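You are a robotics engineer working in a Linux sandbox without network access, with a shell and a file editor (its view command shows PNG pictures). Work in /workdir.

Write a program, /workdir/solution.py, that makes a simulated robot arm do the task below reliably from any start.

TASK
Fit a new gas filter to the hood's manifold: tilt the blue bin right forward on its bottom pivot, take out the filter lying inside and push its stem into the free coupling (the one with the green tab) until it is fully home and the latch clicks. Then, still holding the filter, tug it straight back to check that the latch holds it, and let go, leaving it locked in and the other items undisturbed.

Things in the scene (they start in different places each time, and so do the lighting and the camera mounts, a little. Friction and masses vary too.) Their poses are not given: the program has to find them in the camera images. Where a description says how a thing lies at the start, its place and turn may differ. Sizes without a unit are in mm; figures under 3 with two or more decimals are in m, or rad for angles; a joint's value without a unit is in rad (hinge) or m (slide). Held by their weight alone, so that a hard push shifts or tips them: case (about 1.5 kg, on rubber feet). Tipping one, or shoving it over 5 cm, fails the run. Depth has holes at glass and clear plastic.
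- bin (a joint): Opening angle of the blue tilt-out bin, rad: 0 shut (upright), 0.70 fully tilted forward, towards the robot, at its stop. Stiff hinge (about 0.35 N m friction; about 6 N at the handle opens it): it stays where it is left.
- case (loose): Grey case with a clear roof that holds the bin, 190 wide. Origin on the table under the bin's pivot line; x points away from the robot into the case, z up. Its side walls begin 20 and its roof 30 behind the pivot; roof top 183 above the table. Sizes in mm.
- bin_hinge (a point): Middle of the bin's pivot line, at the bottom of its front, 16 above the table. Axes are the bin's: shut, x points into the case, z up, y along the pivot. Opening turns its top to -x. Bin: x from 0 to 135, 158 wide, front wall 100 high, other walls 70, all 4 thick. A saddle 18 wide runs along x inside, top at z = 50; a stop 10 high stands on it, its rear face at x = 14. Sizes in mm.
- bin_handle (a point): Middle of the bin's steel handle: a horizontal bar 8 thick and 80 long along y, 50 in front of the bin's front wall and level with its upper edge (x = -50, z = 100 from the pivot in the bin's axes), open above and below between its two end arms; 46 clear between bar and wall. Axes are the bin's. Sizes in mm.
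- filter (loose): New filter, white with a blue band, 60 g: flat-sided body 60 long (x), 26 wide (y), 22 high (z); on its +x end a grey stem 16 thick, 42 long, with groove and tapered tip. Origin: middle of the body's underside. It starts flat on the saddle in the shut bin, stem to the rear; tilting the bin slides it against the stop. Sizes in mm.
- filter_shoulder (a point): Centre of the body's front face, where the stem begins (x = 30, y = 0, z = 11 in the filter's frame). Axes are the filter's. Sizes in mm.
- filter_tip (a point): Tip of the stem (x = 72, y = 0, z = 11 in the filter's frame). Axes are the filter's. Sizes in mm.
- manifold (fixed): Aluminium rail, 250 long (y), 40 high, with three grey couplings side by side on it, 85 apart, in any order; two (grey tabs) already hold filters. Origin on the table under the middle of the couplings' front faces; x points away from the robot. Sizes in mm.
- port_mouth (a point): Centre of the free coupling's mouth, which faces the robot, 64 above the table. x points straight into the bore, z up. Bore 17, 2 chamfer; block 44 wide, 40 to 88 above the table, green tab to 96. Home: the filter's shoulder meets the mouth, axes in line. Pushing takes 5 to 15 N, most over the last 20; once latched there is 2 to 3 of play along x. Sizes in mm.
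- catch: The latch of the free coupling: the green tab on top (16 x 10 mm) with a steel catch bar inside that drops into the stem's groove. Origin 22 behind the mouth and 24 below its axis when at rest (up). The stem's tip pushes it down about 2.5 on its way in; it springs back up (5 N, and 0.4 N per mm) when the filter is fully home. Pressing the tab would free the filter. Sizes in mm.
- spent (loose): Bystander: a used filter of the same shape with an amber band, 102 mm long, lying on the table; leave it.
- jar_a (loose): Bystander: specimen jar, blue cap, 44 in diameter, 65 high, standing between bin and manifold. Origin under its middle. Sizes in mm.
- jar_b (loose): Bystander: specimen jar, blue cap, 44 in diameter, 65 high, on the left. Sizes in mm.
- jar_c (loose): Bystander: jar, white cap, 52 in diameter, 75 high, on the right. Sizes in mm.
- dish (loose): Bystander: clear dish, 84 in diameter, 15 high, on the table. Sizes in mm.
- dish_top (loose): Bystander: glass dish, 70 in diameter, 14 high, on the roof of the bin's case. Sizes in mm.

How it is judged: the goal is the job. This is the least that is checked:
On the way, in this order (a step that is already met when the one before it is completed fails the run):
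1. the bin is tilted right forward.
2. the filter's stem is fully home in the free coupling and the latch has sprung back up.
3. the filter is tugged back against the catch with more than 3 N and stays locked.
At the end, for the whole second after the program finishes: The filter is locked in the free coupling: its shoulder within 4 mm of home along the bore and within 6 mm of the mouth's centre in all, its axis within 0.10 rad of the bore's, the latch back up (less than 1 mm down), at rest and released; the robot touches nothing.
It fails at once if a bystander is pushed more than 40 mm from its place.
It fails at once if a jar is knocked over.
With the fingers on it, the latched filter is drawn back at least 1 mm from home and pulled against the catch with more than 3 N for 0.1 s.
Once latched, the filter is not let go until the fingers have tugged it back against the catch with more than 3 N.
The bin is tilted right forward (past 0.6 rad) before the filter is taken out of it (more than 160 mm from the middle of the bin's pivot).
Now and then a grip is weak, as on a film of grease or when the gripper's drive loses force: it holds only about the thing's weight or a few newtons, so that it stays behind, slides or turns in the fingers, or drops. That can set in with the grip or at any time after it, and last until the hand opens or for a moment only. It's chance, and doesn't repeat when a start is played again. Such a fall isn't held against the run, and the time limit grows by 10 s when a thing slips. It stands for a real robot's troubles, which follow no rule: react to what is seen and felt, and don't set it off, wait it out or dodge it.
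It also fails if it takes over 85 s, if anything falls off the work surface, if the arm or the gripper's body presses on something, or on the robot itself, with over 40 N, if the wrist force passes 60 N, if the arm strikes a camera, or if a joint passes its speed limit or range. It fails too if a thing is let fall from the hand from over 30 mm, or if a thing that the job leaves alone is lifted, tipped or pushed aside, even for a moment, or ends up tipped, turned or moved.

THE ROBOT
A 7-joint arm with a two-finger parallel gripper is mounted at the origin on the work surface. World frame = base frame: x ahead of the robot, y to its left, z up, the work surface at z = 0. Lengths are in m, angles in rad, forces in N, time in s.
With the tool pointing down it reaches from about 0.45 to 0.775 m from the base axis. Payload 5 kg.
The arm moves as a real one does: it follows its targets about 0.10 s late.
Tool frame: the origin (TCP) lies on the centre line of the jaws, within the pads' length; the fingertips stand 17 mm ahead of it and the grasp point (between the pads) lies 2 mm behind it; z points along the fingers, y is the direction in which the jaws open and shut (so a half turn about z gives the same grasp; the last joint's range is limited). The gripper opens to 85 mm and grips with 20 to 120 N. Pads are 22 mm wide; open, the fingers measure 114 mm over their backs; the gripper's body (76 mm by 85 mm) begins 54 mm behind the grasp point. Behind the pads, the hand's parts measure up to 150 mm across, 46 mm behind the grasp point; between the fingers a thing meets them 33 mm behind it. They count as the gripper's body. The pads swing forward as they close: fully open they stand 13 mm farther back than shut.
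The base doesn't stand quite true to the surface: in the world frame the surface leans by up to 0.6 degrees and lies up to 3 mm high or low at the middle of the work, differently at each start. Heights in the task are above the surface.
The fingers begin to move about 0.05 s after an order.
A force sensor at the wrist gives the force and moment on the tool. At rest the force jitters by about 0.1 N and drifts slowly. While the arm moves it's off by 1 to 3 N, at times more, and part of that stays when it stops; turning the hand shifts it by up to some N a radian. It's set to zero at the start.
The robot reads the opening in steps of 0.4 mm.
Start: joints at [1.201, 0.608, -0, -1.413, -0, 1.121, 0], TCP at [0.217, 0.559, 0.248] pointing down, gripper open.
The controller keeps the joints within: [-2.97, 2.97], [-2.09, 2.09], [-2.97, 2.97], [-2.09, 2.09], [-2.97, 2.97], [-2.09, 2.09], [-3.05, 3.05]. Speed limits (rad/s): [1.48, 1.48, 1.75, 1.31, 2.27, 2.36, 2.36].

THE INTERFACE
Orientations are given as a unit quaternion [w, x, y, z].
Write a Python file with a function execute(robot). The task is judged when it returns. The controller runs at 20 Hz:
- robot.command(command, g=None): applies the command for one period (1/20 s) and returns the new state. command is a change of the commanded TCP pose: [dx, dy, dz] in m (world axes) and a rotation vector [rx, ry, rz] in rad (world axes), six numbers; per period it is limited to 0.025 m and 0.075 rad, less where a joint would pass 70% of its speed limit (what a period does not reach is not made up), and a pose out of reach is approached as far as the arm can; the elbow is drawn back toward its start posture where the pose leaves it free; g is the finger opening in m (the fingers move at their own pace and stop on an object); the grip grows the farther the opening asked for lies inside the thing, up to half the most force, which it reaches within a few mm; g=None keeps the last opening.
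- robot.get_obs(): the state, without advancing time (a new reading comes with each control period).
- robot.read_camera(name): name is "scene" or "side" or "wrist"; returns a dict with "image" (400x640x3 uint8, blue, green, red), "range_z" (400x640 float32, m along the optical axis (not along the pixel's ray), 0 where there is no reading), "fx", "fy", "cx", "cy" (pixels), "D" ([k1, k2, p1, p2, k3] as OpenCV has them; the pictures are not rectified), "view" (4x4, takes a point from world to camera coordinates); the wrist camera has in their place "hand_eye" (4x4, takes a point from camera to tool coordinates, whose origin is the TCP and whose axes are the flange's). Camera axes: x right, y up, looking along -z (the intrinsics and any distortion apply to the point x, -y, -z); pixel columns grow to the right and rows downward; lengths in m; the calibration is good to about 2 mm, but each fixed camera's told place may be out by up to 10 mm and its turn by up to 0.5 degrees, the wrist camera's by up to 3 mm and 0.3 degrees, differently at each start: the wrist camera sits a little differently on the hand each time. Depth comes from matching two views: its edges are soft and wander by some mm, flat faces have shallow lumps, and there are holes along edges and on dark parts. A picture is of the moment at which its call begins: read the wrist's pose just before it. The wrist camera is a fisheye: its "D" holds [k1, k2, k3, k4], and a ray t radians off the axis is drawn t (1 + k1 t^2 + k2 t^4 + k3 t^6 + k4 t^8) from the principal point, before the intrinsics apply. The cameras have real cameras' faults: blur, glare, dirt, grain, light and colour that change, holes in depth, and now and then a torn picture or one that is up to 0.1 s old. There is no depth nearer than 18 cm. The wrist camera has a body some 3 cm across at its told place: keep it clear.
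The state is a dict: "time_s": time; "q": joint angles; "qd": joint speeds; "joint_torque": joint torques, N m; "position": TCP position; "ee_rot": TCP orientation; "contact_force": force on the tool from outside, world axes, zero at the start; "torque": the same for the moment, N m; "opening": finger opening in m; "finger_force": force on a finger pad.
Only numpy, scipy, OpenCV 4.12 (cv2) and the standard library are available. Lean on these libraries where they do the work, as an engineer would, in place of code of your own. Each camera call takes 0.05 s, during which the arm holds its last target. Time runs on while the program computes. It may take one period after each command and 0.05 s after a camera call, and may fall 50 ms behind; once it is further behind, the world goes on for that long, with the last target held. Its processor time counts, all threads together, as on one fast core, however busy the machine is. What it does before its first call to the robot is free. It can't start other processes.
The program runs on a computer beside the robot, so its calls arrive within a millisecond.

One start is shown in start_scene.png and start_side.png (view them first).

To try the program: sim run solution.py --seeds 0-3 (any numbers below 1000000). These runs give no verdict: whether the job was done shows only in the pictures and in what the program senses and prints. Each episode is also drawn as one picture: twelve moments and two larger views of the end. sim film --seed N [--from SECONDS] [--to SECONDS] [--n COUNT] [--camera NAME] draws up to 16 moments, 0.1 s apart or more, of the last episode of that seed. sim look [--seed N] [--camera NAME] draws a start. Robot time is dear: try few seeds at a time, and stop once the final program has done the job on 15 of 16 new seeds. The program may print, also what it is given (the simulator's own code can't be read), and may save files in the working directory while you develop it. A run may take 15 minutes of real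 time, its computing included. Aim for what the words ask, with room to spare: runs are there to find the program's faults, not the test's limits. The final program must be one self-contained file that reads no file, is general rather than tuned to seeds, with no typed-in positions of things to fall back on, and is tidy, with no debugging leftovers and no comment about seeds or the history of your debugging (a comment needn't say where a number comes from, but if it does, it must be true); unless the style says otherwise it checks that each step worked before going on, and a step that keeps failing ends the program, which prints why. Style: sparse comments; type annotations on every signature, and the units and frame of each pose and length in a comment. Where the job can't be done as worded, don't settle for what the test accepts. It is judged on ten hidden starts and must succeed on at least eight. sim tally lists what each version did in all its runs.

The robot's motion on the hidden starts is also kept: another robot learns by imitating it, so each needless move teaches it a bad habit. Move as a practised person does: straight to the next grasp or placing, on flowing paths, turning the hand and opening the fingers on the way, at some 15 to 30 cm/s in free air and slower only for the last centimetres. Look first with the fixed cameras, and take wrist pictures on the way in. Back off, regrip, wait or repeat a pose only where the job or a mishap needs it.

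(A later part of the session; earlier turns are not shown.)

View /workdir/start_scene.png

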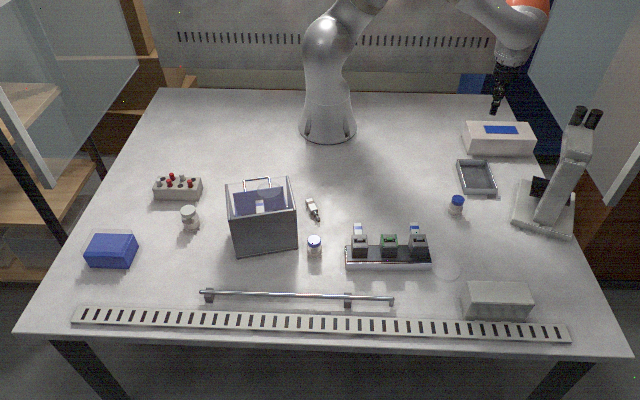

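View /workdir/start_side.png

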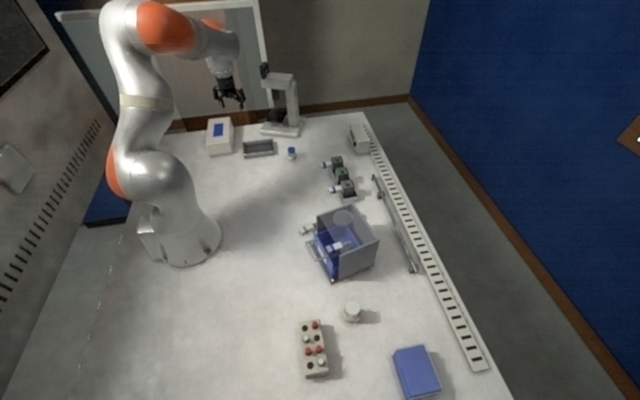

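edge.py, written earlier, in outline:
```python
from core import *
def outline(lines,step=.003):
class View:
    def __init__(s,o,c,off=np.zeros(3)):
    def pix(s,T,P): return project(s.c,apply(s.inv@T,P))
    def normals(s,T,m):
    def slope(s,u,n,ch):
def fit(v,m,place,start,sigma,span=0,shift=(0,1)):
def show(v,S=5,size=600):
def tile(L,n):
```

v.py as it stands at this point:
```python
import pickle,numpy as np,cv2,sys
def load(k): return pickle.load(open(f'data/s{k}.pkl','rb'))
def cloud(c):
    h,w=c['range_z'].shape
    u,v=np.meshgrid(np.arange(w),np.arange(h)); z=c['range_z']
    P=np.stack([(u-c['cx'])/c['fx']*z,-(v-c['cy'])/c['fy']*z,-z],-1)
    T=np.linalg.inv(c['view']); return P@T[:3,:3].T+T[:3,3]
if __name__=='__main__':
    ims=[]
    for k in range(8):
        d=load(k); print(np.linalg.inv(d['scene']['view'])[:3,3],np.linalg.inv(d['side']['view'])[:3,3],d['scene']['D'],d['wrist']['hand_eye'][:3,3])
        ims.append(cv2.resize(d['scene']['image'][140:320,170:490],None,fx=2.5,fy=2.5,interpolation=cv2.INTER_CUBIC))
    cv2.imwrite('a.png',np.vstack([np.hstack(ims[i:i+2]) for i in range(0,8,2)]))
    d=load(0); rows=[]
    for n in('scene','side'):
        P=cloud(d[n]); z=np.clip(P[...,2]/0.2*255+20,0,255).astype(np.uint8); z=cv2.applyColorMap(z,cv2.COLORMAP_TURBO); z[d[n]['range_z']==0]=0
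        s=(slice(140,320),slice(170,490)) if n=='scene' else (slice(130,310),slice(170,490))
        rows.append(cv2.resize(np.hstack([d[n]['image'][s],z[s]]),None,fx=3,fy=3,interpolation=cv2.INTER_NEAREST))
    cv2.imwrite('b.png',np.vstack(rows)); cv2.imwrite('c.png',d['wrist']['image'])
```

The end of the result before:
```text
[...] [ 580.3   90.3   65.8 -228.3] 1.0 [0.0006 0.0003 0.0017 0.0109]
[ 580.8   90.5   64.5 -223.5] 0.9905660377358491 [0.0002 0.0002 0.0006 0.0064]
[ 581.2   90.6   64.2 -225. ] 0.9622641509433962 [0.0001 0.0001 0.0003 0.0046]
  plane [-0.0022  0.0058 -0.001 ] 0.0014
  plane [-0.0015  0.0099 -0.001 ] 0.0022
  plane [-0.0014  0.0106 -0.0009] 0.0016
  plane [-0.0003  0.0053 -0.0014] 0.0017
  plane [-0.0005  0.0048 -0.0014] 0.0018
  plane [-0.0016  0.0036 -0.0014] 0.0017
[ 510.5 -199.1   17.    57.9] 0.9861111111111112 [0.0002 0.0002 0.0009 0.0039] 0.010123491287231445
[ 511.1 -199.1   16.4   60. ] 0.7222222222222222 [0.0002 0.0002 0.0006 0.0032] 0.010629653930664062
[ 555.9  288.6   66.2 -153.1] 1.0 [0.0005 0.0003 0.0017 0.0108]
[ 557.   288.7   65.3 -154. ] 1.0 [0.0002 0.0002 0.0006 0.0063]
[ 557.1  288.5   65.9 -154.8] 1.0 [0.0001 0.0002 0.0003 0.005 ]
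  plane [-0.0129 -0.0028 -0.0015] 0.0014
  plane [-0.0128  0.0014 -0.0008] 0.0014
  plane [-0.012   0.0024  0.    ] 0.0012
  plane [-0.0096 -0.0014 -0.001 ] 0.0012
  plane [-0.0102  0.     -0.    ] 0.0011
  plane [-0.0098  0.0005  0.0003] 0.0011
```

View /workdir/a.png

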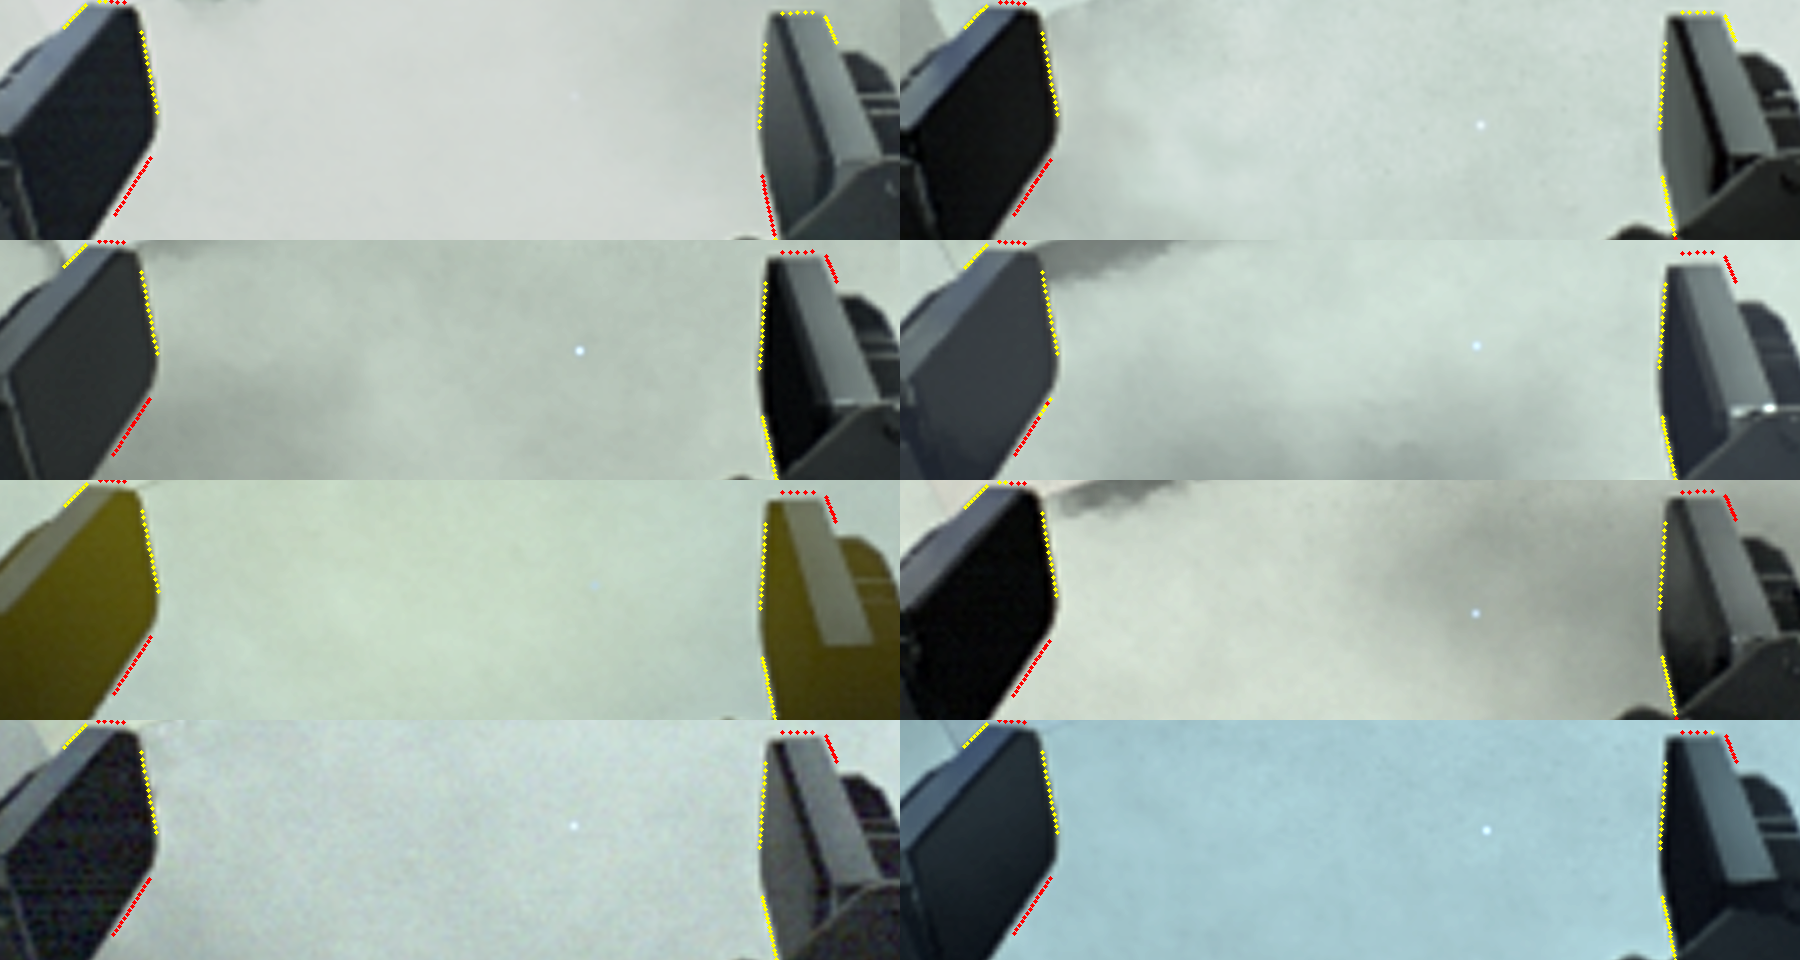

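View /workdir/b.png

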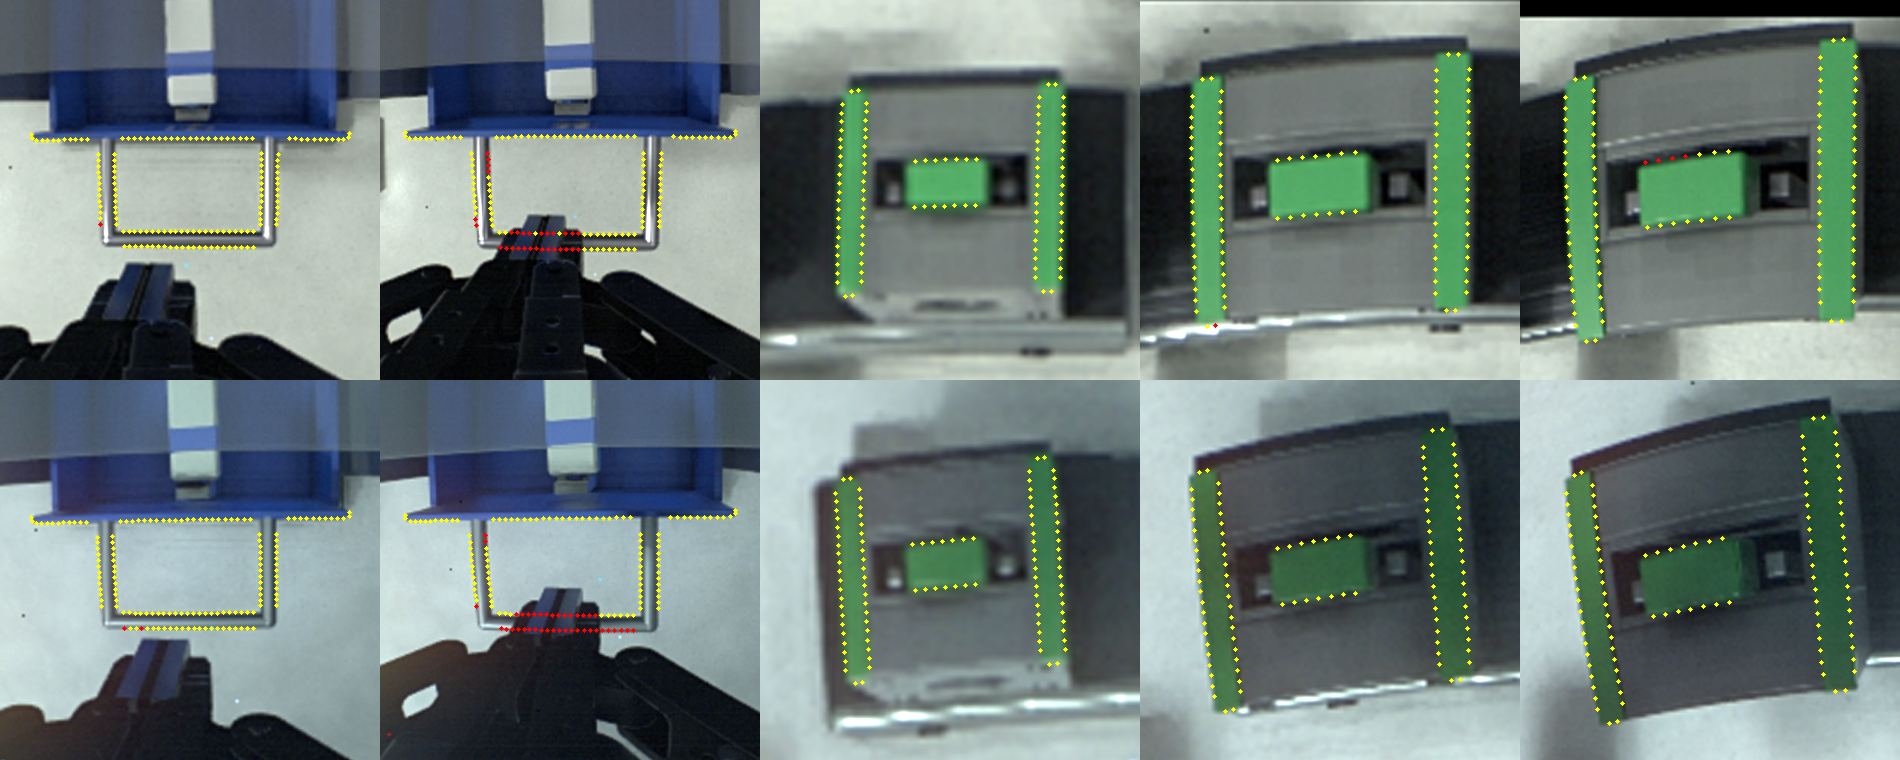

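```bash
cd /workdir; cat > t.py <<'E'
from edge import *;from v import load;import pickle,time
np.set_printoptions(suppress=True,linewidth=200)
V=[View(load(k)['obs'],load(k)['wrist']) for k in range(8)]
def pads(h,w,tz,th):
    L=[]
    for s in(1,-1):
        L+=[((w,s*(h+2),tz),(w,s*(h+6),tz),X,GREY),((6,s*h,tz),(-6,s*h,tz),Z,GREY),((-w,s*h,-1),(-w,s*h,-15),-X,GREY),((w,s*(h+th),3),(w,s*(h+th),-5),s*Y,GREY)]
    return outline(L,.001)
out=[]
for h in(42.5,42.7,42.9,43.1):
 for w in(10,10.4,10.7,11):
  for th in(6.5,7,7.5):
    m=pads(h,w,4,th);ps=[];rs=[]
    for v in V:
        p,q=fit(v,m,lambda p:v.tool@frame(*-p),[0,0,0],[.003]*3,.007);ps.append(p*1000);rs.append(np.minimum(abs(fit.dbg[3]),1).mean())
    out.append((np.mean(rs).round(3),h,w,th,np.mean(ps,0).round(2),np.std(ps,0).round(2)))
for o in sorted(out,key=lambda o:o[0])[:12]:print(o)
E
python3 t.py
```

```text
(np.float64(0.185), 42.5, 10, 7, array([1.27, 0.43, 2.09]), array([1.27, 0.92, 1.39]))
(np.float64(0.189), 43.1, 10, 7.5, array([2.4 , 0.78, 0.15]), array([1.28, 0.93, 1.4 ]))
(np.float64(0.19), 42.9, 10, 7.5, array([2.06, 0.68, 0.76]), array([1.27, 0.92, 1.39]))
(np.float64(0.192), 42.7, 10, 7, array([1.61, 0.52, 1.48]), array([1.27, 0.92, 1.39]))
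(np.float64(0.193), 42.7, 10, 7.5, array([1.71, 0.58, 1.38]), array([1.26, 0.92, 1.39]))
(np.float64(0.197), 42.5, 10, 7.5, array([1.36, 0.48, 2.01]), array([1.26, 0.91, 1.38]))
(np.float64(0.202), 42.9, 10, 7, array([1.95, 0.62, 0.87]), array([1.27, 0.92, 1.4 ]))
(np.float64(0.206), 42.5, 10.7, 6.5, array([0.61, 0.44, 1.92]), array([1.26, 0.92, 1.38]))
(np.float64(0.206), 43.1, 10.4, 7, array([2.06, 0.76, 0.34]), array([1.28, 0.93, 1.39]))
(np.float64(0.207), 42.7, 10.7, 6.5, array([0.95, 0.54, 1.34]), array([1.27, 0.92, 1.39]))
(np.float64(0.208), 42.9, 10.4, 7, array([1.69, 0.67, 0.88]), array([1.27, 0.93, 1.39]))
(np.float64(0.213), 42.7, 10.4, 7, array([1.34, 0.57, 1.45]), array([1.26, 0.92, 1.38]))
```

```bash
cd /workdir; cat > solution.py <<'E'
"""Tilt the bin open, take out the gas filter, latch it into the free coupling and tug it.

Lengths are in m (outlines in mm), angles in rad, forces in N, time in s.
A Pose is a 4x4 matrix, in the world frame unless a comment says otherwise. Frames:
  hand    origin at the TCP, x towards the wrist camera, z back along the fingers
  hinge   origin in the middle of the bin's pivot, axes of the shut bin
  filter  origin in the centre of the body, x along the stem
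  port    origin in the centre of the free coupling's mouth, x into the bore, z up
"""
from collections.abc import Callable, Iterable
from typing import Any

import cv2
import numpy as np
from scipy.optimize import least_squares
from scipy.spatial.transform import Rotation

Array = np.ndarray
Pose = np.ndarray
Leg = tuple[Pose, float]  # hand pose to pass, and the speed on the way there (m/s)
Line = tuple[Any, Any, Array, int]  # two ends (mm), direction in which a channel rises, channel

X, Y, Z = np.eye(3)
FLIP = np.diag([1.0, -1.0, -1.0, 1.0])  # half turn about x: tool <-> hand, camera <-> OpenCV camera
inv = np.linalg.inv
norm = np.linalg.norm

DT = 0.05
FAST, BRISK, SLOW = 0.28, 0.16, 0.08  # m/s
ACCELERATION = 0.7  # m/s^2
TURN_LENGTH = 0.3  # m of path that a turn of 1 rad counts for
SHOULDER = np.array([0.0, 0.0, 0.36])  # m, world
WRIST_LENGTH = 0.2825  # m from the TCP back to the wrist's centre
WRIST_NEAREST = 0.416  # m from the shoulder to the wrist's centre, elbow nearly at its limit

BIN_OPEN = 0.70  # rad
HINGE_HEIGHT = 0.016  # m above the table
CASE_BACK = 0.17  # m from the pivot to the case's back wall
BAR = np.array([-0.05, 0.0, 0.10])  # m, bin frame
FILTER_IN_BIN = (0.044, 0.0, 0.061)  # m, bin frame, lying against the stop
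PORT_HEIGHT = 0.064  # m above the table
SHOULDER_X, TIP_X = 0.030, 0.072  # m, filter frame
STANDOFF = 0.010  # m between tip and mouth before the push
JAWS_CLEAR, JAWS_GRIP = 0.048, 0.0  # m


class Failure(Exception):
    """A step could not be done."""


# ---------------------------------------------------------------- geometry

def frame(x: float = 0, y: float = 0, z: float = 0,
          yaw: float = 0, pitch: float = 0, roll: float = 0) -> Pose:
    """Pose from m and rad; positive pitch dips the x axis."""
    pose = np.eye(4)
    pose[:3, :3] = Rotation.from_euler("ZYX", [yaw, pitch, roll]).as_matrix()
    pose[:3, 3] = x, y, z
    return pose


def coords(pose: Pose) -> Array:
    """Inverse of frame()."""
    return np.r_[pose[:3, 3], Rotation.from_matrix(pose[:3, :3]).as_euler("ZYX")]


def apply(pose: Pose, points: Array) -> Array:
    return points @ pose[:3, :3].T + pose[:3, 3]


def apart(a: Pose, b: Pose) -> float:
    return float(norm(a[:3, 3] - b[:3, 3]))


def reachable(hand: Pose) -> Pose:
    """Lean the hand away from the base, about its TCP, as far as the elbow's limit demands."""
    lean = frame(pitch=0.002)
    for _ in range(400):
        if norm(apply(hand, WRIST_LENGTH * Z) - SHOULDER) >= WRIST_NEAREST:
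            break
        hand = hand @ lean
    return hand


# ---------------------------------------------------------------- fixed cameras

CELL = 0.004  # m
MAP_CORNER = np.array([0.28, -0.48])  # m, world x and y of the map's first cell
MAP_SHAPE = (130, 240)


def table_cloud(shot: dict) -> tuple[Array, Array]:
    """Points in reach (world x, y and height above the table, m) and their colours, table = 1."""
    v, u = np.nonzero(shot["range_z"])
    rays = np.c_[(u - shot["cx"]) / shot["fx"], (shot["cy"] - v) / shot["fy"], -np.ones(len(u))]
    camera = inv(shot["view"])
    points = apply(camera, rays * shot["range_z"][v, u, None])
    cell = (points[:, :2] - MAP_CORNER) / CELL
    keep = ((cell >= 0) & (cell < MAP_SHAPE)).all(axis=1)
    points, colours = points[keep], shot["image"][v[keep], u[keep]].astype(float)
    basis = np.c_[points[:, :2], np.ones(len(points))]
    flat = abs(points[:, 2] - np.median(points[:, 2])) < 0.015
    for _ in range(3):
        level = basis @ np.linalg.lstsq(basis[flat], points[flat, 2], rcond=None)[0]
        height = points[:, 2] - level
        flat = abs(height) < 2.5 * height[flat].std()
    return np.c_[points[:, :2], height], colours / np.median(colours[flat], axis=0)


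def match_footprint(points: Array, boxes: list[tuple[float, ...]]) -> tuple[Array, float]:
    """World (x, y, yaw) at which boxes (x0, x1, y0, y1 in m, weight) best cover the points,
    and the share of their area that is covered."""
    half = 48
    grid = np.zeros(np.add(MAP_SHAPE, 2 * half), np.float32)
    grid[tuple(((points[:, :2] - MAP_CORNER) / CELL).astype(int).T + half)] = 1
    gx, gy = np.mgrid[-half:half + 1, -half:half + 1] * CELL
    found = []
    for yaw in np.linspace(-0.7, 0.7, 41):
        x, y = gx * np.cos(yaw) + gy * np.sin(yaw), gy * np.cos(yaw) - gx * np.sin(yaw)
        template = np.zeros(gx.shape, np.float32)
        for x0, x1, y0, y1, weight in boxes:
            template[(x >= x0) & (x <= x1) & (y >= y0) & (y <= y1)] = weight
        _, score, _, cell = cv2.minMaxLoc(cv2.matchTemplate(grid, template, cv2.TM_CCORR))
        found.append((score / (template > 0).sum(), *(MAP_CORNER + CELL * np.add(cell[::-1], 0.5)), yaw))
    share, *place = max(found)
    return np.array(place), share


def survey(shots: Iterable[dict]) -> tuple[Pose, Pose] | None:
    """Hinge and port poses, good to a centimetre or so."""
    points, colours = (np.vstack(part) for part in zip(*map(table_cloud, shots)))
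    walls = points[(points[:, 2] > 0.115) & (points[:, 2] < 0.175)]
    place, case_share = match_footprint(walls, [(CASE_BACK - 0.006, CASE_BACK + 0.006, -0.095, 0.095, 1),
                                                (0.02, CASE_BACK, -0.101, -0.089, 1),
                                                (0.02, CASE_BACK, 0.089, 0.101, 1)])

    def off_walls(p: Array) -> Array:
        local = apply(inv(frame(p[0], p[1], yaw=p[2])), walls)
        return np.minimum(abs(local[:, 0] - CASE_BACK), abs(abs(local[:, 1]) - 0.095))

    if case_share < 0.25:
        return None
    x, y, yaw = least_squares(off_walls, place, loss="cauchy", f_scale=0.004).x
    hinge = frame(x, y, HINGE_HEIGHT, yaw)

    local = apply(inv(hinge), points)
    in_case = (local[:, 0] > -0.08) & (local[:, 0] < CASE_BACK + 0.02) & (abs(local[:, 1]) < 0.115)
    tops = points[~in_case & (points[:, 2] > 0.077) & (points[:, 2] < 0.105)]
    offsets = (-0.085, 0.0, 0.085)
    (x, y, yaw), rail_share = match_footprint(tops, [(-0.012, 0.062, -0.12, 0.12, -0.5)]
                                              + [(0, 0.05, o - 0.022, o + 0.022, 1) for o in offsets])
    if rail_share < 0.3:
        return None
    green = (colours[:, 1] - colours[:, [0, 2]].max(axis=1)) / (colours.sum(axis=1) + 0.3)

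    def freeness(port: Pose) -> float:
        px, py, pz = apply(inv(port), points).T
        block = (abs(py) < 0.03) & (px > -0.01) & (px < 0.06) & (pz > 0)
        fitted = (abs(py) < 0.013) & (px > -0.055) & (px < -0.02) & (pz > -0.004) & (pz < 0.026)
        return np.percentile(green[block], 90) - 0.0005 * fitted.sum() if block.any() else -np.inf

    return hinge, max((frame(x, y, PORT_HEIGHT, yaw) @ frame(y=o) for o in offsets), key=freeness)


# ---------------------------------------------------------------- wrist camera

GREY, RED, GREEN, BLUE = range(4)
CHANNELS = np.array([[1 / 3, 1 / 3, 1 / 3], [0, 0, 1], [-1, 2, -1], [1, -0.5, -0.5]], np.float32)  # of BGR
SIGNS = (1, -1)


def outline(lines: list[Line], step: float = 2.0) -> Array:
    """Samples every step mm; rows of point (m), tangent, rising direction and channel."""
    rows = []
    for start, end, rising, channel in lines:
        along = np.subtract(end, start)
        count = max(2, round(norm(along) / step))
        points = (start + np.outer((np.arange(count) + 0.5) / count, along)) / 1000
        rows.append(np.c_[points, np.tile([*along / norm(along), *rising, channel], (count, 1))])
    return np.vstack(rows)


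# Bin frame: upper edge of the front wall, the handle's arms and its bar.
HANDLE_OUTLINE = outline(
    [((0, a, 100), (0, b, 100), X, BLUE) for a, b in ((-78, -48), (-33, 33), (48, 78))]
    + [((0.5, 79 * s, 100), (4, 79 * s, 100), -s * Y, BLUE) for s in SIGNS]
    + [((-6, y + 4 * s, 100), (-44, y + 4 * s, 100), s * Y, GREY) for y in (40, -40) for s in SIGNS]
    + [((-50 + 4 * s, -34, 100), (-50 + 4 * s, 34, 100), s * X, GREY) for s in SIGNS], 3.0)

# Port frame: the two green strips on the block, and the tab.
PORT_OUTLINE = outline(
    [((2, y + 2.5 * s, 24.5), (44, y + 2.5 * s, 24.5), -s * Y, GREEN) for y in (20, -20) for s in SIGNS]
    + [((23 + 23 * s, y - 1.5, 24.5), (23 + 23 * s, y + 1.5, 24.5), -s * X, GREEN) for y in (20, -20) for s in SIGNS]
    + [((22 + 5 * s, -7, 32), (22 + 5 * s, 7, 32), -s * X, GREEN) for s in SIGNS])

# Hand frame: the tips of the fully open pads.
PAD_OUTLINE = outline(
    [((11, 44.5 * s, -4), (11, 49 * s, -4), X, GREY) for s in SIGNS]
    + [((6, 42.9 * s, -4), (-6, 42.9 * s, -4), -Z, GREY) for s in SIGNS]
    + [((11, 49.6 * s, -3), (11, 49.6 * s, 5), s * Y, GREY) for s in SIGNS], 0.7)


def filter_outline(eye: Array) -> Array:
    """Filter frame: the edges of its body and band as seen from eye (m, filter frame)."""
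    side = 13 * np.sign(eye[1])
    low = -11 if abs(eye[1]) > 0.013 else 11
    lines = [((x, -11, 11), (x, 11, 11), rising, BLUE) for x, rising in ((-16, X), (-2, -X))]
    lines += [((30 * s, -11, 11), (30 * s, 11, 11), -s * X, RED) for s in SIGNS]
    for a, b in ((-28, -18), (0, 28)):
        lines += [((a, -side, 11), (b, -side, 11), side * Y / 13, RED),
                  ((a, side, low), (b, side, low), -side * Y / 13, RED)]
    return outline(lines)


class View:
    """A wrist picture, with the pose of the hand that took it."""

    def __init__(self, shot: dict, hand: Pose, mount_error: Array) -> None:
        self.shot, self.hand = shot, hand
        self.camera = hand @ frame(*mount_error) @ FLIP @ shot["hand_eye"] @ FLIP
        self.lens = np.array([[shot["fx"], 0, shot["cx"]], [0, shot["fy"], shot["cy"]], [0, 0, 1]])
        sample = shot["image"][::8, ::8].reshape(-1, 3).astype(np.float32)
        level = sample.min(axis=1)
        low, high = np.percentile(level, [75, 95])
        table = sample[(level >= low) & (level <= high)].mean(axis=0) + 1
        smooth = cv2.GaussianBlur(shot["image"].astype(np.float32), (0, 0), 0.7)
        self.channels = cv2.transform(smooth, CHANNELS / table)

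    def eye(self, pose: Pose) -> Array:
        """The camera's place in pose's frame, m."""
        return apply(inv(pose), self.camera[:3, 3])

    def pixels(self, pose: Pose, points: Array) -> Array:
        local = apply(inv(self.camera) @ pose, points)
        flat = local[:, :2] / np.maximum(local[:, 2:], 1e-3)
        return cv2.fisheye.distortPoints(flat[None], self.lens, self.shot["D"])[0]

    def normals(self, pose: Pose, model: Array) -> tuple[Array, Array]:
        """Pixels of an outline, and its unit normals in the picture, on the rising side."""
        at = self.pixels(pose, model[:, :3])
        along = self.pixels(pose, model[:, :3] + 1e-4 * model[:, 3:6]) - at
        rising = self.pixels(pose, model[:, :3] + 1e-4 * model[:, 6:9]) - at
        normal = along[:, ::-1] * [1, -1] / norm(along, axis=1, keepdims=True)
        return at, normal * np.sign((normal * rising).sum(axis=1, keepdims=True))

    def slopes(self, at: Array, normal: Array, model: Array) -> Array:
        """Rise of each sample's channel along its normal, at several pixels per sample."""
        ahead, behind = (cv2.remap(self.channels, (at + d * normal[:, None]).astype(np.float32), None,
                                   cv2.INTER_LINEAR, borderMode=cv2.BORDER_REPLICATE) for d in (0.7, -0.7))
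        return (ahead - behind)[np.arange(len(at)), :, model[:, 9].astype(int)]

    def fit(self, model: Array, guess: Pose, spread: Iterable[float], span: float) -> tuple[Pose, float]:
        """Pose that lays the outline on the picture's edges, and the share of samples that match.

        spread: how far the guess may be out, as frame()'s arguments in the guess's own frame.
        span: half width of a first search along its x and y, m.
        """
        spread = np.array(spread)

        def motion(p: Array, at: Array, axes: Array) -> Array:
            return np.stack([(self.pixels(guess @ frame(*(p + 1e-5 * e)), model[:, :3]) - at) / 1e-5
                             for e in axes], axis=1)

        p = np.zeros(6)
        at, normal = self.normals(guess, model)
        steps = np.arange(-span, span + 1e-6, 0.001)
        shifts = np.stack(np.meshgrid(steps, steps), axis=-1).reshape(-1, 2)
        slopes = self.slopes(at[:, None] + shifts @ motion(p, at, np.eye(6)[:2]), normal, model)
        p[:2] = shifts[np.clip(slopes, -0.02, 0.08).sum(axis=0).argmax()]

        for radius in (4.0, 3.0, 2.0, 1.5):  # pixels
            at, normal = self.normals(guess @ frame(*p), model)
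            offsets = np.arange(-radius, radius + 0.01, 0.25)
            slopes = self.slopes(at[:, None] + offsets[:, None] * normal[:, None], normal, model)
            peak, where = slopes.max(axis=1, keepdims=True), offsets[slopes.argmax(axis=1)]
            seen = (peak[:, 0] > 0.025) & (abs(where) < radius)
            mass = np.maximum(slopes - 0.7 * peak, 0) * (abs(offsets - where[:, None]) < 1.3)
            edge = mass @ offsets / (mass.sum(axis=1) + 1e-9)
            jacobian = np.einsum("nkc,nc->nk", motion(p, at, np.eye(6)), normal)
            step = np.zeros(6)
            for _ in range(6):
                miss = edge - jacobian @ step
                weighted = jacobian.T * (seen / (1 + (4 * miss / radius) ** 2))
                step = np.linalg.solve(weighted @ jacobian + np.diag(spread ** -2), weighted @ edge - p / spread ** 2)
            p += step
        return guess @ frame(*p), float(np.mean(seen & (abs(miss) < 0.8)))


# ---------------------------------------------------------------- motion

def rounded(corners: Array, speeds: list[float]) -> tuple[Array, Array]:
    """Dense path through rows of coords() with its corners cut, and a speed limit per point."""
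    points, limits = [corners[:1]], [speeds[:1]]
    lengths = norm(np.diff(corners[:, :3], axis=0), axis=1) + 1e-9
    t = np.linspace(0, 1, 25)[1:, None]
    for i, speed in enumerate(speeds):
        a, b = corners[i], corners[i + 1]
        last = i + 1 == len(speeds)
        cut = 0 if last else 0.5 * min(lengths[i], lengths[i + 1])
        entry = b + (a - b) * cut / lengths[i]
        points.append(points[-1][-1] * (1 - t) + entry * t)
        limits.append(np.full(len(t), speed))
        if not last:
            leave = b + (corners[i + 2] - b) * cut / lengths[i + 1]
            points.append(entry * (1 - t) ** 2 + 2 * b * t * (1 - t) + leave * t ** 2)
            limits.append(np.linspace(speed, speeds[i + 1], len(t)))
    return np.vstack(points), np.concatenate(limits)


class Arm:
    """Keeps the commanded hand pose and moves it along smooth paths."""

    def __init__(self, robot: Any) -> None:
        self.robot = robot
        self.state = robot.get_obs()
        self.target = self.hand
        self.speed = 0.0  # m/s along the path
        self.mount_error = np.zeros(3)  # m, hand frame

    @property
    def hand(self) -> Pose:
        tool = frame(*self.state["position"])
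        tool[:3, :3] = Rotation.from_quat(np.roll(self.state["ee_rot"], -1)).as_matrix()
        return tool @ FLIP

    @property
    def force(self) -> Array:
        return np.array(self.state["contact_force"])

    def step(self, pose: Pose, jaws: float | None = None) -> None:
        pose = reachable(pose)
        shift = pose[:3, 3] - self.target[:3, 3]
        turn = Rotation.from_matrix(pose[:3, :3] @ self.target[:3, :3].T).as_rotvec()
        self.state = self.robot.command(np.r_[shift, turn], jaws)
        self.target = pose

    def move(self, legs: list[Leg], jaws: float | None = None, leave: float = 0.0) -> None:
        """Follow the legs; with leave, return still under way that far (m) from their end."""
        corners = np.array([coords(self.target)] + [coords(reachable(pose)) for pose, _ in legs])
        corners[:, 3:] = np.unwrap(corners[:, 3:], axis=0)
        path, limit = rounded(corners, [speed for _, speed in legs])
        steps = np.diff(path, axis=0) * np.repeat([1, TURN_LENGTH], 3)
        lengths = np.maximum(norm(steps[:, :3], axis=1), norm(steps[:, 3:], axis=1))
        keep = np.r_[True, lengths > 1e-7]
        path, limit, steps, lengths = path[keep], limit[keep], steps[keep[1:]], lengths[keep[1:]]
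        along = np.r_[0, np.cumsum(lengths)]
        bend = norm(np.diff(steps[:, :3] / lengths[:, None], axis=0), axis=1) / lengths[1:]
        limit[1:-1] = np.minimum(limit[1:-1], np.sqrt(ACCELERATION / (bend + 1e-6)))
        limit[-1] = 0
        done = 0.0
        while done < along[-1] - leave:
            ahead = along > done
            braking = np.sqrt((limit[ahead] ** 2 + 2 * ACCELERATION * (along[ahead] - done)).min())
            self.speed = max(0.02, min(self.speed + ACCELERATION * DT, braking - ACCELERATION * DT / 2))
            done = min(done + self.speed * DT, along[-1])
            self.step(frame(*(np.interp(done, along, column) for column in path.T)), jaws)
        if not leave:
            self.speed = 0.0

    def set_jaws(self, jaws: float) -> None:
        """Stand until the fingers have stopped."""
        openings = []
        while len(openings) < 4 or (np.ptp(openings[-3:]) > 0.0005 and len(openings) < 30):
            self.step(self.target, jaws)
            openings.append(self.state["opening"])

    def look(self) -> View:
        self.state = self.robot.get_obs()
        return View(self.robot.read_camera("wrist"), self.hand, self.mount_error)


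# ---------------------------------------------------------------- the job

class Job:
    def __init__(self, robot: Any) -> None:
        self.arm = Arm(robot)
        self.hinge, self.port = self.find_things()
        self.calibrate_wrist()
        self.held = np.eye(4)  # the filter's pose in the hand frame

    def find_things(self) -> tuple[Pose, Pose]:
        for _ in range(3):
            if found := survey([self.arm.robot.read_camera(name) for name in ("scene", "side")]):
                return found
        raise Failure("the fixed cameras do not show the case and the manifold")

    def calibrate_wrist(self) -> None:
        """Find how the camera sits on the hand from where it sees the open pads."""
        for _ in range(4):
            view = self.arm.look()
            pads, match = view.fit(PAD_OUTLINE, view.hand, [0.003] * 3 + [1e-5] * 3, 0.007)
            if match > 0.7:
                self.arm.mount_error = -apply(inv(view.hand), pads[:3, 3])
                return
        raise Failure("the wrist camera does not show the open pads")

    def home_in(self, name: str, guess: Pose, route: Callable[[Pose], list[Leg]],
                sight: Callable[[View, Pose], Pose | None], marks: tuple[float, ...], jaws: float | None) -> Pose:
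        """Go on along route(pose), looking at the marks (m from its end) until two sightings agree."""
        sightings: list[Pose] = []
        for mark in marks + (0.0,) * 5:
            self.arm.move(route(guess), jaws, mark)
            pose = sight(self.arm.look(), guess)
            if pose is None:
                continue
            if any(apart(pose, other) < 0.002 for other in sightings):
                return pose
            sightings.append(guess := pose)
        raise Failure(f"the wrist camera does not find the {name}")

    def hook(self, angle: float, gap: float = 0.0, lift: float = 0.0) -> Pose:
        """Hand with its shut fingers gap (m) behind the bar and lift (m) above the hooking depth."""
        bar = apply(frame(pitch=-angle), BAR)
        depth = 0.004 * angle / BIN_OPEN
        return self.hinge @ frame(bar[0] + 0.015 + gap, 0, bar[2] + 0.006 - depth + lift, pitch=-0.15)

    def reach_handle(self) -> None:
        def sight(view: View, guess: Pose) -> Pose | None:
            pose, match = view.fit(HANDLE_OUTLINE, guess, [0.02, 0.02, 0.004, 0.05, 1e-4, 1e-4], 0.024)
            return pose if match > 0.55 else None

        def route(hinge: Pose) -> list[Leg]:
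            self.hinge = hinge
            return [(self.hook(0, 0.008, 0.04), BRISK)]

        start, above = coords(self.arm.target), coords(self.hook(0, -0.01, 0.125))
        middle = (start + above) / 2
        middle[:2] *= 1.05 * norm(above[:2]) / norm(middle[:2])
        self.arm.move([(frame(*middle), FAST), (frame(*above), FAST)] + route(self.hinge), 0.0, 0.06)
        self.hinge = self.home_in("handle", self.hinge, route, sight, (0.06, 0.02), 0.0)
        self.arm.move([(self.hook(0, 0.008), SLOW), (self.hook(0.05), SLOW)], leave=0.004)

    def pull_bin(self) -> None:
        arm, angle, rest = self.arm, 0.03, self.arm.force
        while angle < BIN_OPEN + 0.08:
            angle += DT * np.interp(angle, [0.03, 0.12, 0.5, 0.64], [0.4, 0.8, 0.8, 0.15])
            arm.step(self.hook(angle))
            pull = (arm.force - rest) @ self.hinge[:3, 0]
            if pull > 18 or (angle > 0.62 and pull > 9):
                break
        arm.speed = 0.0
        self.angle = angle

    def grasp(self, filter_pose: Pose) -> Pose:
        """Hand pose on the filter's rear half, leaning as far as the reach needs."""
        return reachable(filter_pose @ frame(-0.012, pitch=0.33) @ frame(z=0.005))

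    def take_filter(self) -> None:
        arm = self.arm
        lying = self.hinge @ frame(pitch=-BIN_OPEN) @ frame(*FILTER_IN_BIN)

        def sight(view: View, guess: Pose) -> Pose | None:
            pose, match = view.fit(filter_outline(view.eye(guess)), guess, [0.01, 0.01, 0.0005, 0.15, 0.005, 0.005], 0.015)
            return pose if match > 0.55 else None

        def route(pose: Pose) -> list[Leg]:
            return [(self.grasp(pose) @ frame(z=0.028), BRISK)]

        free = arm.target @ frame(0.004)
        arm.move([(free, SLOW), (free @ frame(z=0.075), BRISK), (self.grasp(lying) @ frame(z=0.055), BRISK)]
                 + route(lying), leave=0.09)
        arm.move([(self.grasp(lying) @ frame(z=0.055), BRISK)] + route(lying), JAWS_CLEAR, 0.03)
        lying = self.home_in("filter", lying, route, sight, (0.03, 0.008), JAWS_CLEAR)
        arm.move([(self.grasp(lying), SLOW)])
        arm.set_jaws(JAWS_GRIP)
        self.held = inv(arm.hand) @ lying
        arm.look()

    def carrying(self, filter_pose: Pose) -> Pose:
        return filter_pose @ inv(self.held)

    def carry(self) -> None:
        arm = self.arm
        lying = arm.target @ self.held
        across = apply(inv(self.hinge), self.port[:3, 3])[1]

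        def sight(view: View, guess: Pose) -> Pose | None:
            pose, match = view.fit(PORT_OUTLINE, guess, [0.02, 0.02, 0.004, 0.05, 1e-4, 1e-4], 0.024)
            return pose if match > 0.55 else None

        def route(port: Pose) -> list[Leg]:
            return [(self.carrying(port @ frame(-TIP_X - STANDOFF)), BRISK)]

        out = [(lying @ frame(-0.002, 0, 0.02), SLOW), (lying @ frame(-0.004, 0, 0.055), BRISK),
               (self.hinge @ frame(-0.075, 0.03 * np.sign(across), 0.15, pitch=-0.45), FAST),
               (self.hinge @ frame(-0.075, np.clip(across, -0.17, 0.17), 0.14, pitch=-0.2), FAST),
               (self.port @ frame(-TIP_X - 0.025, 0, 0.07), FAST)]
        arm.move([(self.carrying(pose), speed) for pose, speed in out] + route(self.port), leave=0.045)
        self.port = self.home_in("free coupling", self.port, route, sight, (0.045, 0.012), None)
        arm.move(route(self.port))
        arm.look()

    def push(self) -> None:
        arm = self.arm
        arm.step(arm.target)
        rest = arm.force
        place = np.array([-TIP_X - STANDOFF, 0, 0])
        for _ in range(140):
            force = (arm.force - rest) @ self.port[:3, :3]
            left = -SHOULDER_X - place[0]
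            if -force[0] > 25 or left < -0.006:
                break
            place[0] += DT * np.interp(left, [0.002, 0.008, 0.03, 0.042, 0.052], [0.008, 0.03, 0.03, 0.02, 0.04])
            place[1:] += 4e-5 * (force[1:] - np.clip(force[1:], -1, 1))
            arm.step(self.carrying(self.port @ frame(*place)))
        arm.look()
        for _ in range(60):
            force = (arm.force - rest) @ self.port[:3, :3]
            if force[0] > 18 or place[0] < -SHOULDER_X - 0.008:
                break
            place[0] -= DT * 0.01
            arm.step(self.carrying(self.port @ frame(*place)))
        for _ in range(5):
            arm.step(arm.target)
        arm.move([(self.carrying(self.port @ frame(*place) @ frame(0.002)), SLOW)])
        arm.set_jaws(JAWS_CLEAR)
        arm.move([(frame(*(0.07 * Z)) @ arm.target, BRISK)])
        arm.look()


def execute(robot: Any) -> None:
    try:
        job = Job(robot)
        job.reach_handle()
        job.pull_bin()
        job.take_filter()
        job.carry()
        job.push()
    except Failure as failure:
        print(f"Stopped: {failure}.")
E
cat > rec.py <<'E'


# ---- development recorder
import pickle as _pk, time as _tm, sys as _sys
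_execute=execute; _fit=View.fit; _Job=Job
_L=dict(steps=[],shots=[],fits=[],notes=[])
def _who():
    f=_sys._getframe(2)
    while f and not f.f_code.co_qualname.startswith('Job.') or (f and f.f_code.co_name in('home_in',)): f=f.f_back
    return f.f_code.co_qualname.split('.')[1] if f else '?'
class _R:
    def __init__(s,r): s.r=r
    def get_obs(s): return s.r.get_obs()
    def command(s,c,g=None):
        c,g=_hack(s,c,g)
        o=s.r.command(c,g);_L['steps'].append((_who(),np.array(c),g,o));return o
    def read_camera(s,n):
        o=s.r.get_obs();c=s.r.read_camera(n);_L['shots'].append((n,_who(),o,c));return c
def _hack(s,c,g): return c,g
def _f(self,model,guess,spread,span,*a):
    r=_fit(self,model,guess,spread,span,*a);_L['fits'].append(dict(shot=len(_L['shots'])-1,who=_who(),model=model,guess=guess,spread=spread,span=span,pose=r[0],match=r[1],hand=self.hand,camera=self.camera));return r
View.fit=_f
_init=Job.__init__
def _i(s,r): _L['job']=s;_init(s,r)
Job.__init__=_i
def execute(robot):
    try:_execute(_R(robot))
    finally:
        j=_L.pop('job');_L['job']={k:v for k,v in j.__dict__.items() if k!='arm'};_L['mount']=j.arm.mount_error
        n=f'data/r{int(_tm.time()*1000)%10**8}_{int(abs(_L["shots"][0][3]["view"][0,3])*1e5)}.pkl';_pk.dump(_L,open(n,'wb'));print(n)
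E
cat > go.sh <<'E'
cat solution.py rec.py $2 > dev.py; sim run dev.py --seeds $1
E
cat > an.py <<'E'
import pickle,sys,numpy as np,cv2
from solution import *
np.set_printoptions(suppress=True,linewidth=220,precision=1)
def hand(o):
    T=frame(*o['position']);T[:3,:3]=Rotation.from_quat(np.roll(o['ee_rot'],-1)).as_matrix();return T@FLIP
def tile(L,n):
    L=L+[L[0]*0]*(-len(L)%n);return np.vstack([np.hstack(L[i:i+n]) for i in range(0,len(L),n)])
def view(L,i): n,w,o,c=L['shots'][i];return View(c,hand(o),L['mount'] if w!='calibrate_wrist' else np.zeros(3))
def show(v,pose,model,size=380,txt=''):
    u=v.pixels(pose,model[:,:3]);c=(u.min(0)+u.max(0))/2;S=min(8,size/(np.ptp(u,axis=0).max()+40))
    A=np.array([[S,0,size/2-S*c[0]],[0,S,size/2-S*c[1]]]);im=cv2.warpAffine(v.shot['image'],A,(size,size),flags=cv2.INTER_CUBIC)
    im=cv2.convertScaleAbs(im,alpha=220/np.percentile(im,98))
    for a in u: cv2.circle(im,tuple((A@[*a,1]).round().astype(int).tolist()),1,(0,0,255),-1)
    cv2.putText(im,txt,(3,15),0,.5,(0,255,255));return im
def trace(L,who,ref,every=1):
    T=hand(L['shots'][0][2])
    for k,(w,c,g,o) in enumerate(L['steps']):
        T=T.copy();T[:3,3]+=c[:3];T[:3,:3]=Rotation.from_rotvec(c[3:]).as_matrix()@T[:3,:3]
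        if w in who and k%every==0: print(w[:6],'%.2f'%o['time_s'],coords(inv(ref)@hand(o))*1000,'lag',(T-hand(o))[:3,3]@ref[:3,:3]*1000,'F',o['contact_force']@ref[:3,:3],'M',o['torque']@ref[:3,:3]*100,'%.1f %.0f'%(o['opening']*1000,o['finger_force']))
if __name__=='__main__':
    L=pickle.load(open(sys.argv[1],'rb'));R=[];print('mount',L['mount']*1000)
    for f in L['fits']:
        print(f['who'],'%.2f'%L['shots'][f['shot']][2]['time_s'],coords(f['pose'])*1000,'d',coords(inv(f['guess'])@f['pose'])*1000,round(f['match'],2))
        R.append(show(view(L,f['shot']),f['pose'],f['model'],txt=f['who']+' %.2f'%f['match']))
    cv2.imwrite('a.png',tile(R,5));cv2.imwrite('b.png',tile([s[3]['image'] for s in L['shots'][2:]],3))
    for w in sys.argv[2:]: trace(L,[w],L['job']['hinge' if w in('pull_bin','take_filter','reach_handle','open_bin') else 'port'])
E
sh go.sh 1; python3 an.py $(ls -t data/r*|head -1) pull_bin push
```

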